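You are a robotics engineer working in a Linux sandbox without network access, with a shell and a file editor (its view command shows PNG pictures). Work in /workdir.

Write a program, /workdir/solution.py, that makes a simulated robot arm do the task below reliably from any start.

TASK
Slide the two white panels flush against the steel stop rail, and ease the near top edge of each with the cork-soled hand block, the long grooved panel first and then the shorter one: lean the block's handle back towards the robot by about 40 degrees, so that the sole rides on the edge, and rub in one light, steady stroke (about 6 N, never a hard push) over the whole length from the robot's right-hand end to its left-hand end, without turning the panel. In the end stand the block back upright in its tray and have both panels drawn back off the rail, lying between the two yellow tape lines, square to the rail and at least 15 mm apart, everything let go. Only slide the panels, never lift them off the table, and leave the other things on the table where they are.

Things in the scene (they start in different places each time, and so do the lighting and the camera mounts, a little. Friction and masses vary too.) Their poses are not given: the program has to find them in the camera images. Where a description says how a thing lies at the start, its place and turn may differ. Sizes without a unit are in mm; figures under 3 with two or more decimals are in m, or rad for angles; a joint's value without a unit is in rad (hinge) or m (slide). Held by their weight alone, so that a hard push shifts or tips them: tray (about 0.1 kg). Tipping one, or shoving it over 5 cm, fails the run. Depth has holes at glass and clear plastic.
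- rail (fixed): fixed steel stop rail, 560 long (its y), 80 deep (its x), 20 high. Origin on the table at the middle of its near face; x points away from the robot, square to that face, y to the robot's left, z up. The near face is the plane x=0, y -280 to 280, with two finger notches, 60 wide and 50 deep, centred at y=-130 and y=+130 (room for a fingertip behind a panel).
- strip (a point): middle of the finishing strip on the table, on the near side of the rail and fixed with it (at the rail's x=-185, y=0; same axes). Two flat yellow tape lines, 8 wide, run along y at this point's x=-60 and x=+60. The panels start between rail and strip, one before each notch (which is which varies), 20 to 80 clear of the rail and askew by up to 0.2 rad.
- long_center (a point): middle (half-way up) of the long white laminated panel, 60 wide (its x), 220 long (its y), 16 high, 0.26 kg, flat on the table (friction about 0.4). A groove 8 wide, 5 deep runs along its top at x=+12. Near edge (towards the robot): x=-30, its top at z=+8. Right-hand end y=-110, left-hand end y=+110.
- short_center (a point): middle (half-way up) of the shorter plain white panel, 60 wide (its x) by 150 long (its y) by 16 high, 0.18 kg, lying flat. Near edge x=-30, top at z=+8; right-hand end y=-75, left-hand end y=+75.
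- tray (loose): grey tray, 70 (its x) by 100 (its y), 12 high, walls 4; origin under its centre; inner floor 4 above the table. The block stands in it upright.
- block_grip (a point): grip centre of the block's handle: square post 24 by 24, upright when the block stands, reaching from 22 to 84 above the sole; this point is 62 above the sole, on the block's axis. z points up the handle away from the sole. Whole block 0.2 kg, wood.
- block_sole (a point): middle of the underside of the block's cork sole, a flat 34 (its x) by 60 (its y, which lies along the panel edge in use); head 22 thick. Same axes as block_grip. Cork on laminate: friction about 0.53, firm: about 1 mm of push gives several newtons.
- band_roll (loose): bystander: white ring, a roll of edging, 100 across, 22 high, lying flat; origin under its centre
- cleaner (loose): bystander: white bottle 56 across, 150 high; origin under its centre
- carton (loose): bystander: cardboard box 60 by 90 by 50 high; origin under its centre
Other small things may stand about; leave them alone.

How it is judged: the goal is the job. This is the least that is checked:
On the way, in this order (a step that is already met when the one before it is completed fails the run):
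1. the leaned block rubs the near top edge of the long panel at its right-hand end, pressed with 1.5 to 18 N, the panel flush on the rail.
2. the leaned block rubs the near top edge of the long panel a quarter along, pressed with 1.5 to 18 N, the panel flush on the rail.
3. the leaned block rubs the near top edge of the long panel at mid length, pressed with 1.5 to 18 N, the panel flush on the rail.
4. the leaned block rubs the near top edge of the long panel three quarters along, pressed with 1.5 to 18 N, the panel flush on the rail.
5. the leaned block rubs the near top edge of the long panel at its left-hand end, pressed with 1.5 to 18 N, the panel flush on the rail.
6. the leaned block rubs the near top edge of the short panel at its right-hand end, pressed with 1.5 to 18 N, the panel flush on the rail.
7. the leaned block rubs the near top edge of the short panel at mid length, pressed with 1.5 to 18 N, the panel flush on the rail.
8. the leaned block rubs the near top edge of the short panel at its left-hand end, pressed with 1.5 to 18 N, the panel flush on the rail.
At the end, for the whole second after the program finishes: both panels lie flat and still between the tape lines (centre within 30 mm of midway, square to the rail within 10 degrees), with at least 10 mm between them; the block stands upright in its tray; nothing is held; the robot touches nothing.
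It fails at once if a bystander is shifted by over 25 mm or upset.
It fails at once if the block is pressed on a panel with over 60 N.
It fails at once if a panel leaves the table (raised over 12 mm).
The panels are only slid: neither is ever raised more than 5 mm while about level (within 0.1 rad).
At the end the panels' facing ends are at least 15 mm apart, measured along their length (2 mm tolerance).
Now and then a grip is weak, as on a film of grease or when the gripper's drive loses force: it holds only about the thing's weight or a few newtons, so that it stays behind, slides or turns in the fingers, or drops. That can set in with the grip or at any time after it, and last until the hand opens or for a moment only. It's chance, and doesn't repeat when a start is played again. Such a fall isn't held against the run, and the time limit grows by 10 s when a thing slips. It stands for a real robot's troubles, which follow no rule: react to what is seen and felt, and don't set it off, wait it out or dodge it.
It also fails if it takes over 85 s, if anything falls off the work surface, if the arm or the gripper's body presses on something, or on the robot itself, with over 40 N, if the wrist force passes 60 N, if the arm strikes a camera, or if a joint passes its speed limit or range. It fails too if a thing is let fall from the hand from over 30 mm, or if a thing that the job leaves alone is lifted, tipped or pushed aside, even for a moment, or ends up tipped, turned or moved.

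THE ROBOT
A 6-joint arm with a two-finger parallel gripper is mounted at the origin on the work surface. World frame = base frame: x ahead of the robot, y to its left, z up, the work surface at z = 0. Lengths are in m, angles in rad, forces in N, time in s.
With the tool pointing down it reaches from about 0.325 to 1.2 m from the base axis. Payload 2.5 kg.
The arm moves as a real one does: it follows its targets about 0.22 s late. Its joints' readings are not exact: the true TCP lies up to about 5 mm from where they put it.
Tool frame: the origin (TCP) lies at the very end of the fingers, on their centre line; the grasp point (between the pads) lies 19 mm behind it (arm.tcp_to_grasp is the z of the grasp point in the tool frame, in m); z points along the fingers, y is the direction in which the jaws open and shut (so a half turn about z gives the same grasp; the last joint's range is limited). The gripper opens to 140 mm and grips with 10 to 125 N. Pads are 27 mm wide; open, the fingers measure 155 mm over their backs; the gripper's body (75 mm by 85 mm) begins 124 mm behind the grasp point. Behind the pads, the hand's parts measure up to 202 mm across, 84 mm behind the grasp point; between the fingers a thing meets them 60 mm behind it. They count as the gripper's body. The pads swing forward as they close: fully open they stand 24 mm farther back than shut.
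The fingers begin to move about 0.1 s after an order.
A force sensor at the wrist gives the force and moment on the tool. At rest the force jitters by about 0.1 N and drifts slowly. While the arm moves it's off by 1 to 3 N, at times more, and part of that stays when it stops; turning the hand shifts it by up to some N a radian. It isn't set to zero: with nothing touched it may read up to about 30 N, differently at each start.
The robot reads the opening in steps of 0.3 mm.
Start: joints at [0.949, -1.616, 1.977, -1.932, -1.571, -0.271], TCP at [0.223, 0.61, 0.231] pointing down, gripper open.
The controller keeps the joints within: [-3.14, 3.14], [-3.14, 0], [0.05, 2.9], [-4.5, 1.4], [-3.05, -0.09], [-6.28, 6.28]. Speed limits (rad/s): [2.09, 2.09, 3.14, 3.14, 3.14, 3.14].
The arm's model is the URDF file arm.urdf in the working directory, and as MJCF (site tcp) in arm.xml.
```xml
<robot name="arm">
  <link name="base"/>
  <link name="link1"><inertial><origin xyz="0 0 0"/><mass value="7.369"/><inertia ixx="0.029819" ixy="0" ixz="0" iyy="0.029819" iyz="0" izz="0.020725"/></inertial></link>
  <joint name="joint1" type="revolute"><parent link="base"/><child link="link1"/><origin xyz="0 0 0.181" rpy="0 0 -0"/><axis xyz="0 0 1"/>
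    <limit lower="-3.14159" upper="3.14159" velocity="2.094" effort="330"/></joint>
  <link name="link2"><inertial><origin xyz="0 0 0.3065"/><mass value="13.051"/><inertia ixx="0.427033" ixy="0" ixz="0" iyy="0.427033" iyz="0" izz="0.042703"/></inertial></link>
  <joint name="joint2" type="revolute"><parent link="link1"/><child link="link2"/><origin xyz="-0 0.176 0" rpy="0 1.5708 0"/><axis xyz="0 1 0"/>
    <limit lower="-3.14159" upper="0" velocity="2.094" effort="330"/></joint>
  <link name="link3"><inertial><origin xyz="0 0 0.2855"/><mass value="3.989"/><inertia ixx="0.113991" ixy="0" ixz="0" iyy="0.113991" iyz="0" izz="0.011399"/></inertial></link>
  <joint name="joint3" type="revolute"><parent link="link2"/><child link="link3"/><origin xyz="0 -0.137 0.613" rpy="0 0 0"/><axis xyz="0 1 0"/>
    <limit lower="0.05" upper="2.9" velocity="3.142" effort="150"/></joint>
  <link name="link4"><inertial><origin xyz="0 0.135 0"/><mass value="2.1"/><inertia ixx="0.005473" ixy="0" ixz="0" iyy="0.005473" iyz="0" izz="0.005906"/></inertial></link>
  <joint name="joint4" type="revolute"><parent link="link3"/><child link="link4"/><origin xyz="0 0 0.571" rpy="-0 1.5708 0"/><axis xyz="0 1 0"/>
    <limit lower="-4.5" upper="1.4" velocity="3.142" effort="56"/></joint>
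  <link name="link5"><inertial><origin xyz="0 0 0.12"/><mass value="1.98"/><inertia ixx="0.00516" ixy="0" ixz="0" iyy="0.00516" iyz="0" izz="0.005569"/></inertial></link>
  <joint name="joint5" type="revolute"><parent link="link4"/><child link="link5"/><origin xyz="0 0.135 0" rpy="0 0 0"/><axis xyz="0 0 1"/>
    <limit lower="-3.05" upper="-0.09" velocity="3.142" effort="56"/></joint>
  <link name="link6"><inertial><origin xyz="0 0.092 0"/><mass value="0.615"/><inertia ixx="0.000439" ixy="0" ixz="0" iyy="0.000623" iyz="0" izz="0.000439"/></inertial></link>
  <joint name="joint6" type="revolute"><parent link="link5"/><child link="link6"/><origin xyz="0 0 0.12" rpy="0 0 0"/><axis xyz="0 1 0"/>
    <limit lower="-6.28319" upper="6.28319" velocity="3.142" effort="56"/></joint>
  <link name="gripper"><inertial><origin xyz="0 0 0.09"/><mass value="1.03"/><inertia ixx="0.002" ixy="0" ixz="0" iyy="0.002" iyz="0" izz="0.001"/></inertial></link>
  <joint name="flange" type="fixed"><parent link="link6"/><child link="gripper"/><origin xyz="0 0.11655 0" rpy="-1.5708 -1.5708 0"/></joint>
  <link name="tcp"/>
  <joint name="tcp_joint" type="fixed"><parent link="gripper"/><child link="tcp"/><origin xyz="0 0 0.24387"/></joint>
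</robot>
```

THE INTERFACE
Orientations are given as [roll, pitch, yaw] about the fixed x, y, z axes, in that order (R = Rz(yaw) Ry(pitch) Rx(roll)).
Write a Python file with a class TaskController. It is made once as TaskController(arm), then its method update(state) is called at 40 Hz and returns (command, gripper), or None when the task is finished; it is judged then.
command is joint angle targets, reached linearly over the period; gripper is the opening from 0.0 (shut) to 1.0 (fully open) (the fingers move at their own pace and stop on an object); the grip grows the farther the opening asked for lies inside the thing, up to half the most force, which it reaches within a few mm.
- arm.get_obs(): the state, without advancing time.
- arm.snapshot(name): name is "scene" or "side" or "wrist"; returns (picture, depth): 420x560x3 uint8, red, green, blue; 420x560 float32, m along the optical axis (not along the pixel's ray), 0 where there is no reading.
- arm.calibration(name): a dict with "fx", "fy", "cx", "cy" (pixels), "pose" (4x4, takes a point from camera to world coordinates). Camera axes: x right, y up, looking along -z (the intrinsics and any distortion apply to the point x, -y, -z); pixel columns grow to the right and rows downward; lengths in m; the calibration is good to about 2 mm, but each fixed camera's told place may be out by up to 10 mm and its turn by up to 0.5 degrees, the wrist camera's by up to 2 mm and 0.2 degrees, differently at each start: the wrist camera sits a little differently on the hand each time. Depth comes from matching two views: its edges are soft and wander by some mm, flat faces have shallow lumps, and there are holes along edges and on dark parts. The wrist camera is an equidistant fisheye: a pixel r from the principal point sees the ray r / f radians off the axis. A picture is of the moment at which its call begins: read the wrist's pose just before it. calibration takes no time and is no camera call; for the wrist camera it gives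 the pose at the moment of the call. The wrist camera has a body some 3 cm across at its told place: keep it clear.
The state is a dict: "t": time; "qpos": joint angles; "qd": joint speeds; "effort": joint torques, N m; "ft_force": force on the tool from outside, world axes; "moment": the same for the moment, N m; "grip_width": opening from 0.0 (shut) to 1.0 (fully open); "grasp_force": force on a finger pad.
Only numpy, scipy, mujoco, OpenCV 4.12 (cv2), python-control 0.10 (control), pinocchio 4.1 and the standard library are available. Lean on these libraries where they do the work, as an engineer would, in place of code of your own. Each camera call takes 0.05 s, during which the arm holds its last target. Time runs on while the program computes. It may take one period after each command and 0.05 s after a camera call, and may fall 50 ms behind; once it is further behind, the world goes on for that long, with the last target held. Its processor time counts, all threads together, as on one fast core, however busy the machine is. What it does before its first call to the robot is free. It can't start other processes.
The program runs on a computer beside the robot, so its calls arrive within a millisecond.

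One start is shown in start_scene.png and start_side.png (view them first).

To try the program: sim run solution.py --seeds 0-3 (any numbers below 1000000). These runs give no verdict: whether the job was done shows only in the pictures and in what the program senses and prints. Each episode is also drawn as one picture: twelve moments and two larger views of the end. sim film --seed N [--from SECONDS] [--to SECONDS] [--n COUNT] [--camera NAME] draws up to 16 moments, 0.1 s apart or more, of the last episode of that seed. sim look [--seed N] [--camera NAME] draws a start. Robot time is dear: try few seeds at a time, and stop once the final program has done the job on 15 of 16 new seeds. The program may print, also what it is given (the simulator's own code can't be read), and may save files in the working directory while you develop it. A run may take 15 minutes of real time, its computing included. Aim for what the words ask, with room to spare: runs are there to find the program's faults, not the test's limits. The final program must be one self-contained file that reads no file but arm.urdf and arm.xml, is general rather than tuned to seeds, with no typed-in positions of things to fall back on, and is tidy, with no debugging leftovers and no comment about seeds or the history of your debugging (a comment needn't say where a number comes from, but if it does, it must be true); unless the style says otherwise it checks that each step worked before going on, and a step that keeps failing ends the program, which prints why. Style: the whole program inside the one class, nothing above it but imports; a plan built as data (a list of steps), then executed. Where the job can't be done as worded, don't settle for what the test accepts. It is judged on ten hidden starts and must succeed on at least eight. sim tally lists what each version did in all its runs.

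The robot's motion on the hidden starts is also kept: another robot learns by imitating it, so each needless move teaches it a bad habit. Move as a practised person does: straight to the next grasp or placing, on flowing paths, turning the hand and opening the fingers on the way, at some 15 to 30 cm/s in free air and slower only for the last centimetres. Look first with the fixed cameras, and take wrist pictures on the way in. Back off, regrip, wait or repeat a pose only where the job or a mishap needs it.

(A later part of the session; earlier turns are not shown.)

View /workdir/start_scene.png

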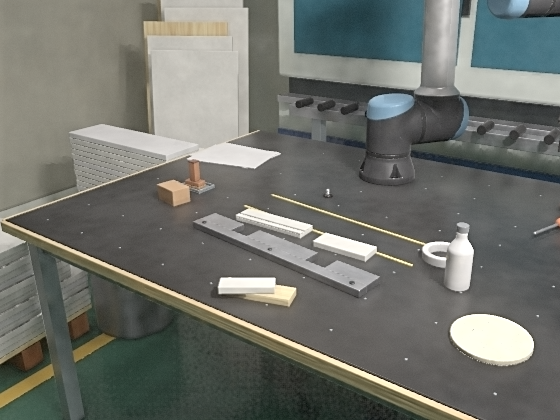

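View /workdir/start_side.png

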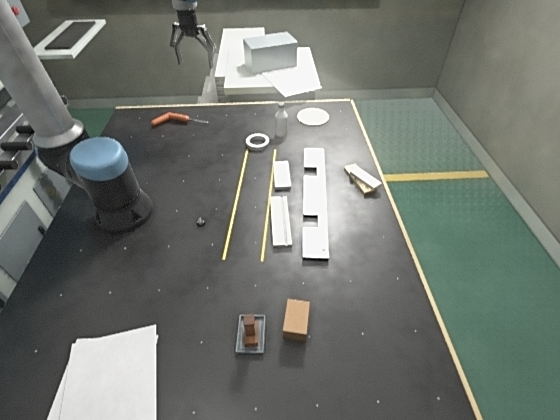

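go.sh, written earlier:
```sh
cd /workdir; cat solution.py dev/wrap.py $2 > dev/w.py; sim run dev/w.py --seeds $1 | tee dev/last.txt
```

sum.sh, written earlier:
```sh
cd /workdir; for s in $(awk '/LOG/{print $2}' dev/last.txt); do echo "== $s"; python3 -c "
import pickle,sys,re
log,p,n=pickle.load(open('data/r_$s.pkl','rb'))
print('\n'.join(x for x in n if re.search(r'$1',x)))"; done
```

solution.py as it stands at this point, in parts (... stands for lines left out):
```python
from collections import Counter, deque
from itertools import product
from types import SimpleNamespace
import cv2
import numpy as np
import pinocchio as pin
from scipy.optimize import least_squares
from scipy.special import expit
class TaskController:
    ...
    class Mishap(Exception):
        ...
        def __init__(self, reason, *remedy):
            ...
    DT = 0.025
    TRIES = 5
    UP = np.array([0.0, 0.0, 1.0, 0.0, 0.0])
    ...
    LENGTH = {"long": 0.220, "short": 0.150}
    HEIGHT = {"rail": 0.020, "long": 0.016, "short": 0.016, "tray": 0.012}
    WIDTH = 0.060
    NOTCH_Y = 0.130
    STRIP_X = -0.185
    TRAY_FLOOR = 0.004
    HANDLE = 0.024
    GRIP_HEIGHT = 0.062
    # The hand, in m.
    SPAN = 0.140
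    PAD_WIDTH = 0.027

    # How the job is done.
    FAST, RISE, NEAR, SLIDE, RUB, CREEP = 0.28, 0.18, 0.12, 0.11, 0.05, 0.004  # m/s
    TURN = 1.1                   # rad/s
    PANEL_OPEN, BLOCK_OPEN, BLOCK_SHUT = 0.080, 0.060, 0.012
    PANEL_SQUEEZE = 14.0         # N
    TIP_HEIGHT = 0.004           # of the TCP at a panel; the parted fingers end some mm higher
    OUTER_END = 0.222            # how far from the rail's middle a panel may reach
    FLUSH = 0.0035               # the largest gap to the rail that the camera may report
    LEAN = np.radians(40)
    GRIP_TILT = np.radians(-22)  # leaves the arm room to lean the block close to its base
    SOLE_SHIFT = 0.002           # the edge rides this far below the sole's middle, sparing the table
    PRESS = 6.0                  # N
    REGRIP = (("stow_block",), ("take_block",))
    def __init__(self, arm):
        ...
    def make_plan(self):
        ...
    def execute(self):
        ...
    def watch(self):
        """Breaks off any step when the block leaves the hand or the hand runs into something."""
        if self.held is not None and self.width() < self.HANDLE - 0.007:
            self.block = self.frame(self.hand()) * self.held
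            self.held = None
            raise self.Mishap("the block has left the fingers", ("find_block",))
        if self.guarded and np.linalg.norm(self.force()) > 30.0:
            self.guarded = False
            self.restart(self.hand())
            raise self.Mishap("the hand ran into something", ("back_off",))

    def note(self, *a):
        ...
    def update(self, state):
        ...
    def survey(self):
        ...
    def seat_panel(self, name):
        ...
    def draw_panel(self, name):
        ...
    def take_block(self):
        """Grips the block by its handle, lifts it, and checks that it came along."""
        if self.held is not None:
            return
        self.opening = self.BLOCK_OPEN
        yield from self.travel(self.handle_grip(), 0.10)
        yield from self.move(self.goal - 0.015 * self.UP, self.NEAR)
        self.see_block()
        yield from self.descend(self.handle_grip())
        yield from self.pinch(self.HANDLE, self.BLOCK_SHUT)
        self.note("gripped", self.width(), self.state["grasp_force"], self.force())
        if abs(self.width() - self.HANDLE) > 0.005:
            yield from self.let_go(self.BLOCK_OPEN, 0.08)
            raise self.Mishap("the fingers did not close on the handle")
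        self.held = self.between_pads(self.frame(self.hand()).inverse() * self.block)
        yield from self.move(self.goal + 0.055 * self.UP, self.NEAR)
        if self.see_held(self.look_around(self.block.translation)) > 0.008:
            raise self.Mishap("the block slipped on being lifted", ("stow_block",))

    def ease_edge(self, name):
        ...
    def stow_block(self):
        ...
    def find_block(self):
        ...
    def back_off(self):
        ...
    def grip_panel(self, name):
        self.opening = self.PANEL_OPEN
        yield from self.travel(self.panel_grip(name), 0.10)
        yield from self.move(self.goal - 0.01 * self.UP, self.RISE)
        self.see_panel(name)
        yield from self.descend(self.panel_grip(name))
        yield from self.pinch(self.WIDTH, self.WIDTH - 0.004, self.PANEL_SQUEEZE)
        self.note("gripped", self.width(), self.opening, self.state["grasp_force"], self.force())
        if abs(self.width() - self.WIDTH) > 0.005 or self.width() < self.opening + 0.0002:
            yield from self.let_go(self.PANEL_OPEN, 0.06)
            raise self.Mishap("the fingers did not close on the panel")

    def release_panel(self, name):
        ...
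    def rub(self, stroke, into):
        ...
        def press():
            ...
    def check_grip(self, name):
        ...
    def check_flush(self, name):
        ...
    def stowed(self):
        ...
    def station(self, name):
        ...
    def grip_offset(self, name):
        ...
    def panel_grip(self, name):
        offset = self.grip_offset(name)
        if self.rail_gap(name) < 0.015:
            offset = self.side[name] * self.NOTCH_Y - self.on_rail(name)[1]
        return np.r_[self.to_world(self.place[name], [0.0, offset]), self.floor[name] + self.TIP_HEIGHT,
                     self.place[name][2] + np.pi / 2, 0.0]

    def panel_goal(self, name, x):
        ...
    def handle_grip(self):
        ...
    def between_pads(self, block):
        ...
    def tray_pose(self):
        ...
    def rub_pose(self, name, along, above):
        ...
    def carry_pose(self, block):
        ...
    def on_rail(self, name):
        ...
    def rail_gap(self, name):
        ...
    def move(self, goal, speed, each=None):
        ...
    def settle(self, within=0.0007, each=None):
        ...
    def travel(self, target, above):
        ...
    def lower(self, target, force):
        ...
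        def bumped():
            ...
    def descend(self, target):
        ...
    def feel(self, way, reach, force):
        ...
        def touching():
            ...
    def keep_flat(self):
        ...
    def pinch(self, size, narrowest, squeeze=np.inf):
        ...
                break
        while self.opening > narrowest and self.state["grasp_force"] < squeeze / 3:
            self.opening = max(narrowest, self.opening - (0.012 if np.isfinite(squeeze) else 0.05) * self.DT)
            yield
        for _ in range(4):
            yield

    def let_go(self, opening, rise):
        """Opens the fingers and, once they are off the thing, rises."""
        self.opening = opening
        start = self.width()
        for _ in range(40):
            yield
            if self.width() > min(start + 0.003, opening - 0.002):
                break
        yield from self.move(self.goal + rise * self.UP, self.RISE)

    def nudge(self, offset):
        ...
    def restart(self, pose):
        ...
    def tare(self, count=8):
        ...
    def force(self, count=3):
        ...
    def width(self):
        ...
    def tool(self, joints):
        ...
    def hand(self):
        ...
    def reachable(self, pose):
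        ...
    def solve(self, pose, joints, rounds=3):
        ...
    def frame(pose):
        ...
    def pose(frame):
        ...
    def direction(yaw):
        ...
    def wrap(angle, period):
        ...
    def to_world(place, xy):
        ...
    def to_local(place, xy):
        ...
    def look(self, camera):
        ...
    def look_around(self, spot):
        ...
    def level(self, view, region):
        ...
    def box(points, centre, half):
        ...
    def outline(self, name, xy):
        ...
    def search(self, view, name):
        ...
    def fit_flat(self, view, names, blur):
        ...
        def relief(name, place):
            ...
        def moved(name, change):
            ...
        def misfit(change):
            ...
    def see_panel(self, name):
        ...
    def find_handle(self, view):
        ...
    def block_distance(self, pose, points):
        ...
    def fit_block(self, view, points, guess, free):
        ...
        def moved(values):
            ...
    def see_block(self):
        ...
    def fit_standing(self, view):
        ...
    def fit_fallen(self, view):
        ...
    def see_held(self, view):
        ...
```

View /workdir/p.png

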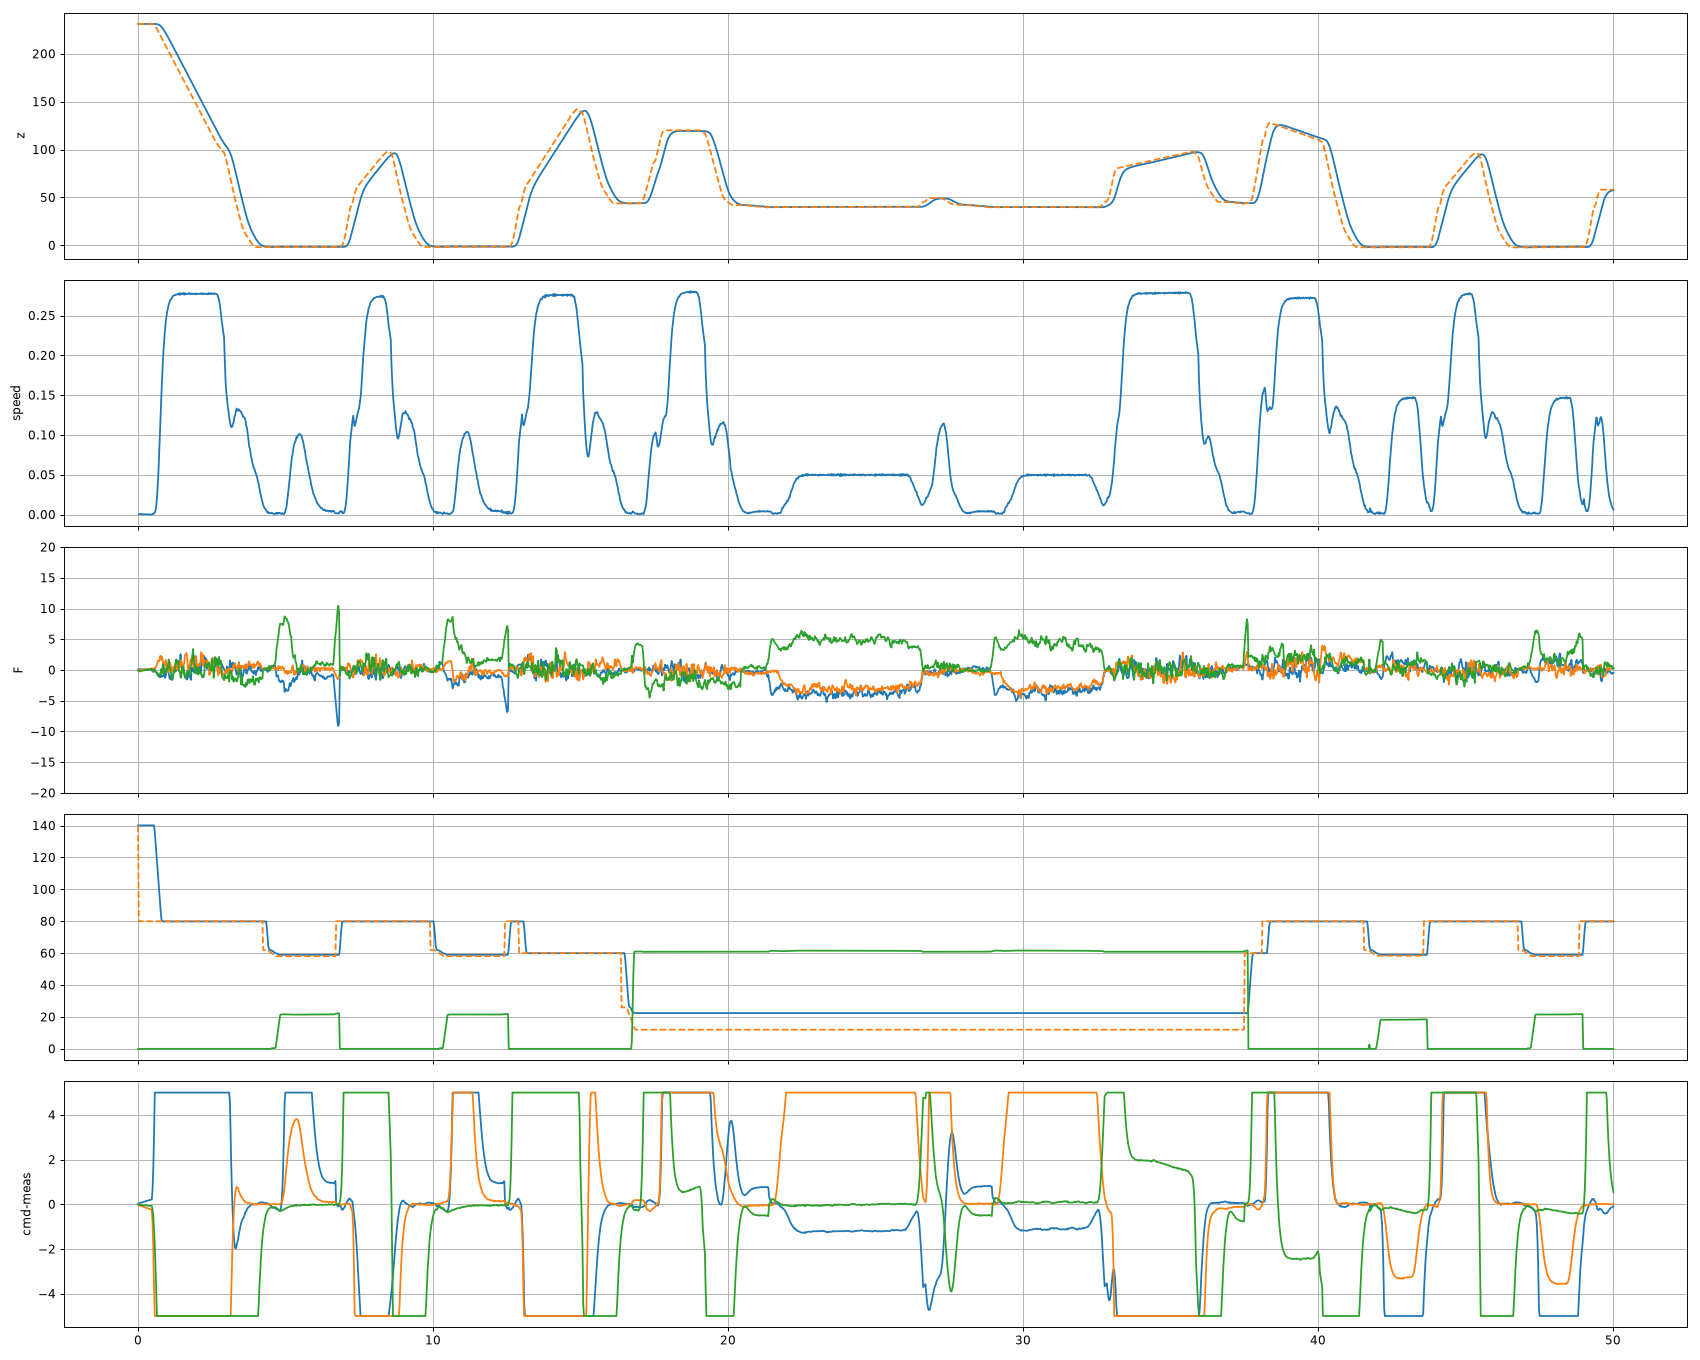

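```bash
cd /workdir; cat > dev/ed.py <<'E'
s=open('/workdir/solution.py').read()
def rep(a,b):
    global s
    assert s.count(a)==1,(s.count(a),a)
    s=s.replace(a,b)
def between(a,b,new):
    global s
    i=s.index(a);j=s.index(b,i) if b else len(s)
    s=s[:i]+new+s[j:]
def save(): open('/workdir/solution.py','w').write(s)
E
cd dev; python3 - <<'E'
from ed import *
between("    def pinch","    def let_go",'''    def pinch(self, size, opening):
        """Closes the fingers on a thing, gently from where they meet it; returns whether they hold it."""
        for self.opening in np.r_[np.linspace(self.opening, size + 0.002, 5), np.linspace(size + 0.002, opening, 8)]:
            yield
        for _ in range(4):
            yield
        return opening + 0.0003 < self.width() < size + 0.005 and self.width() > size - 0.005

''')
between("    PANEL_OPEN, BLOCK_OPEN","    TIP_HEIGHT",'''    PANEL_OPEN, PANEL_SHUT = 0.080, 0.058  # a light grip
    BLOCK_OPEN, BLOCK_SHUT = 0.060, 0.016  # a firm grip
''')
rep('''        yield from self.pinch(self.WIDTH, self.WIDTH - 0.004, self.PANEL_SQUEEZE)
''','''        ok = yield from self.pinch(self.WIDTH, self.PANEL_SHUT)
''')
rep("if abs(self.width() - self.WIDTH) > 0.005 or self.width() < self.opening + 0.0002:","if not ok:")
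rep("        yield from self.pinch(self.HANDLE, self.BLOCK_SHUT)","        ok = yield from self.pinch(self.HANDLE, self.BLOCK_SHUT)")
rep("if abs(self.width() - self.HANDLE) > 0.005:","if not ok:")
rep("self.width() < self.HANDLE - 0.007","self.width() < self.HANDLE - 0.006")
save()
E
cd ..; sh dev/go.sh 3-10; sh dev/sum.sh 'stroke|touch|seat T|seat F|down|gripped'
```

```text
seed 3: ran (48.98 s, 0.38 s of it while the program computed)
  peaks (forces smoothed over 0.04 s; joint_speed as a share of its limit): {'wrist_N': 14.2, 'joint_speed': 0.28}
  printed:
    Done after 47.7 s.
    LOG 2749
seed 4: ran (48.16 s, 0.48 s of it while the program computed)
  peaks (forces smoothed over 0.04 s; joint_speed as a share of its limit): {'wrist_N': 14.25, 'joint_speed': 0.3}
  printed:
    Done after 46.8 s.
    LOG 7006
seed 5: ran (49.53 s, 0.53 s of it while the program computed)
  peaks (forces smoothed over 0.04 s; joint_speed as a share of its limit): {'wrist_N': 14.23, 'joint_speed': 0.31}
  printed:
    Done after 48.2 s.
    LOG 1179
seed 6: ran (49.47 s, 0.47 s of it while the program computed)
  peaks (forces smoothed over 0.04 s; joint_speed as a share of its limit): {'wrist_N': 11.88, 'joint_speed': 0.34}
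  printed:
    Done after 48.1 s.
    LOG 2849
seed 7: ran (50.19 s, 0.42 s of it while the program computed)
  peaks (forces smoothed over 0.04 s; joint_speed as a share of its limit): {'wrist_N': 13.49, 'joint_speed': 0.3}
  printed:
    Done after 48.8 s.
    LOG 1629
seed 8: ran (50.93 s, 0.41 s of it while the program computed)
  peaks (forces smoothed over 0.04 s; joint_speed as a share of its limit): {'wrist_N': 13.46, 'joint_speed': 0.33}
  printed:
    Done after 49.6 s.
    LOG 187
seed 9: ran (49.06 s, 0.33 s of it while the program computed)
  peaks (forces smoothed over 0.04 s; joint_speed as a share of its limit): {'wrist_N': 18.49, 'joint_speed': 0.28}
  printed:
    Done after 47.8 s.
    LOG 2941
seed 10: ran (49.07 s, 0.34 s of it while the program computed)
  peaks (forces smoothed over 0.04 s; joint_speed as a share of its limit): {'wrist_N': 10.79, 'joint_speed': 0.32}
  printed:
    Done after 47.8 s.
    LOG 2055
seed 3 drawn, picture: /workdir/pics/film_33_3.png
seed 4 drawn, picture: /workdir/pics/film_33_4.png
seed 5 drawn, picture: /workdir/pics/film_33_5.png
seed 6 drawn, picture: /workdir/pics/film_33_6.png
seed 7 drawn, picture: /workdir/pics/film_33_7.png
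seed 8 drawn, picture: /workdir/pics/film_33_8.png
seed 9 drawn, picture: /workdir/pics/film_33_9.png
seed 10 drawn, picture: /workdir/pics/film_33_10.png
8 run
== 2749
4.51 gripped 0.0587 0.0580 21.3412 [-1.3407  0.3111  5.1858]
6.31 seat True [ 0.3891 -0.0198  0.0402  0.0174 -0.0802]
9.91 gripped 0.0590 0.0580 21.4162 [-0.6464  0.5926  6.5544]
11.66 seat True [ 0.6665 -0.0405  0.0553  0.0278 -0.1752]
15.71 gripped 0.0224 60.6579 [0.6859 0.7036 4.5533]
19.91 touch True 0.3054
24.86 stroke False 4.1150 6.3171 7.9663 -0.3620
27.01 touch True -1.8634
30.58 stroke False 3.9001 5.7134 7.4154 0.3505
35.63 down True [-0.0576  0.1017  0.3985  0.0045 -0.1386]
39.91 gripped 0.0590 0.0580 21.4579 [-1.2612  0.3514  6.2644]
45.03 gripped 0.0587 0.0580 21.4216 [-0.5292  0.0386  4.1835]
== 7006
4.88 gripped 0.0590 0.0580 22.0413 [-0.7431  0.3595  5.416 ]
6.45 seat True [ 0.3015 -0.0354  0.0232 -0.0252 -0.0331]
10.03 gripped 0.0590 0.0580 22.0883 [-0.9806  0.8021  6.0999]
11.72 seat True [ 0.6905 -0.0687 -0.0971 -0.085  -0.032 ]
15.65 gripped 0.0224 60.6552 [-0.4122  1.5711  5.5993]
19.48 touch True 0.9468
24.45 stroke False 4.0933 6.1414 7.7084 -0.1097
27.10 touch True 0.0232
30.65 stroke False 3.9127 5.7705 7.3878 0.3167
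35.17 down True [-0.0331  0.0961  0.2976  0.0061 -0.0021]
39.00 gripped 0.0590 0.0580 22.1198 [-1.4165  0.7459  6.3866]
44.15 gripped 0.0590 0.0580 22.0935 [-0.308   0.0694  5.0736]
== 1179
4.84 gripped 0.0590 0.0580 21.7925 [-0.7473  0.0083  3.7534]
6.47 seat True [-0.1882  0.0164  0.024   0.0564 -0.0586]
9.94 gripped 0.0590 0.0580 21.6139 [-0.5798  0.6588  4.8358]
11.74 seat True [ 0.3262 -0.067   0.0269  0.0492 -0.148 ]
15.74 gripped 0.0224 60.7214 [0.1006 1.0581 5.8719]
19.77 touch True -0.0074
24.72 stroke False 3.9481 6.0683 7.9298 -0.0261
29.09 touch True 0.4282
32.67 stroke False 4.2198 6.4446 7.8608 -0.3650
36.24 down True [-0.0151  0.0428  0.0674 -0.0166 -0.0208]
40.37 gripped 0.0590 0.0580 21.8305 [-1.677   0.596   4.6312]
45.52 gripped 0.0590 0.0580 21.8295 [-0.1496 -0.0303  4.5538]
== 2849
4.68 gripped 0.0587 0.0580 21.0324 [-1.2821 -0.1164  4.3947]
6.13 seat True [-0.0756  0.0062 -0.0114  0.0451 -0.0519]
9.68 gripped 0.0587 0.0580 20.8193 [-0.3765  0.8824  4.7496]
11.16 seat True [-0.0883 -0.0463  0.0138  0.0755 -0.1413]
15.11 gripped 0.0224 60.9514 [-0.035   0.4275  3.8746]
19.41 touch True 0.5266
24.36 stroke False 4.2420 5.9840 7.9951 0.1008
28.76 touch True 0.4307
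32.33 stroke False 4.1721 6.2235 7.8287 -0.1551
36.01 down True [-0.0167  0.0354  0.1504 -0.0495 -0.0434]
40.31 gripped 0.0587 0.0580 20.8455 [-0.6808  0.7171  4.7278]
45.43 gripped 0.0587 0.0580 21.1141 [-0.4968  0.5256  5.7637]
== 1629
4.27 gripped 0.0587 0.0580 21.3053 [-0.4027 -0.1847  3.5878]
6.02 seat True [ 0.5055 -0.0337 -0.0346  0.0615 -0.0603]
9.59 gripped 0.0587 0.0580 21.3733 [-1.088   0.5976  5.3377]
11.22 seat True [ 0.8186 -0.0922  0.0382  0.0983 -0.1292]
15.57 gripped 0.0224 60.9205 [-0.3386  1.0199  4.5902]
19.77 touch True 0.0945
24.72 stroke False 4.5207 6.2374 7.6808 -0.2392
27.39 touch True 0.1762
30.94 stroke False 4.0699 5.5707 7.8406 0.4857
36.57 down True [-0.0318  0.0697  0.2382  0.0053 -0.0108]
41.09 gripped 0.0590 0.0580 21.5073 [-0.2991 -0.0433  5.0257]
46.19 gripped 0.0587 0.0580 21.4072 [-0.4291  0.0581  3.9965]
== 187
4.56 gripped 0.0590 0.0580 21.6039 [-0.1788  0.0267  5.5217]
6.11 seat True [ 0.4992  0.0568 -0.0372 -0.0002 -0.0007]
9.63 gripped 0.0587 0.0580 21.4203 [-1.2324  1.0685  5.4134]
11.41 seat True [ 0.4718 -0.0418  0.0477  0.0652 -0.1935]
15.53 gripped 0.0224 60.6843 [-0.1755  1.9451  7.2652]
19.66 touch True -0.5074
24.61 stroke False 4.1094 6.1165 7.5759 -0.0612
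30.08 touch True -0.2677
33.66 stroke False 4.1590 6.3869 8.3841 -0.2859
37.46 down True [-0.0073  0.0588  0.1746  0.0179 -0.0337]
41.78 gripped 0.0587 0.0580 21.4589 [-0.637   0.6655  4.5611]
46.93 gripped 0.0590 0.0580 21.6285 [-0.3948  0.5674  5.1208]
== 2941
4.76 gripped 0.0590 0.0580 22.0347 [-0.2807 -0.3777  3.3527]
6.11 seat True [-1.3186 -0.0861 -0.0173  0.2134 -0.1016]
9.63 gripped 0.0590 0.0580 21.7760 [-0.3889  0.2283  2.7109]
11.13 seat True [-1.0611 -0.1296  0.0397 -0.0514 -0.1359]
15.21 gripped 0.0224 60.7408 [0.1875 0.9985 4.8388]
19.36 touch True -0.4737
24.31 stroke False 4.5523 6.1927 7.9441 -0.1847
28.51 touch True -0.3495
32.08 stroke False 4.0594 6.3597 8.3721 -0.2820
35.71 down True [-0.0259  0.0795  0.7178 -0.0146 -0.056 ]
40.01 gripped 0.0590 0.0580 22.0465 [-5.4762  1.1931  8.056 ]
45.11 gripped 0.0590 0.0580 22.1653 [-6.5083  0.0367  8.452 ]
== 2055
4.57 gripped 0.0590 0.0580 21.8725 [-0.7819 -0.682   4.056 ]
6.54 seat True [ 1.6923 -0.1209  0.0118 -0.0338  0.0217]
10.09 gripped 0.0590 0.0580 21.8860 [-1.1283  0.3423  5.9287]
11.99 seat True [ 1.4302 -0.1541  0.0324  0.2013 -0.1794]
15.97 gripped 0.0224 60.7415 [-0.2407  0.0289  4.4778]
19.84 touch True 0.8294
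24.79 stroke False 4.1077 6.0911 8.0507 -0.0406
27.44 touch True 0.1875
31.02 stroke False 3.8115 5.5613 7.3935 0.5111
35.79 down True [-0.029   0.0546  0.3372 -0.009  -0.0851]
39.99 gripped 0.0590 0.0580 21.9034 [-0.7609  0.4447  3.7762]
45.12 gripped 0.0590 0.0580 21.8773 [-0.4591  0.0848  1.8886]
```

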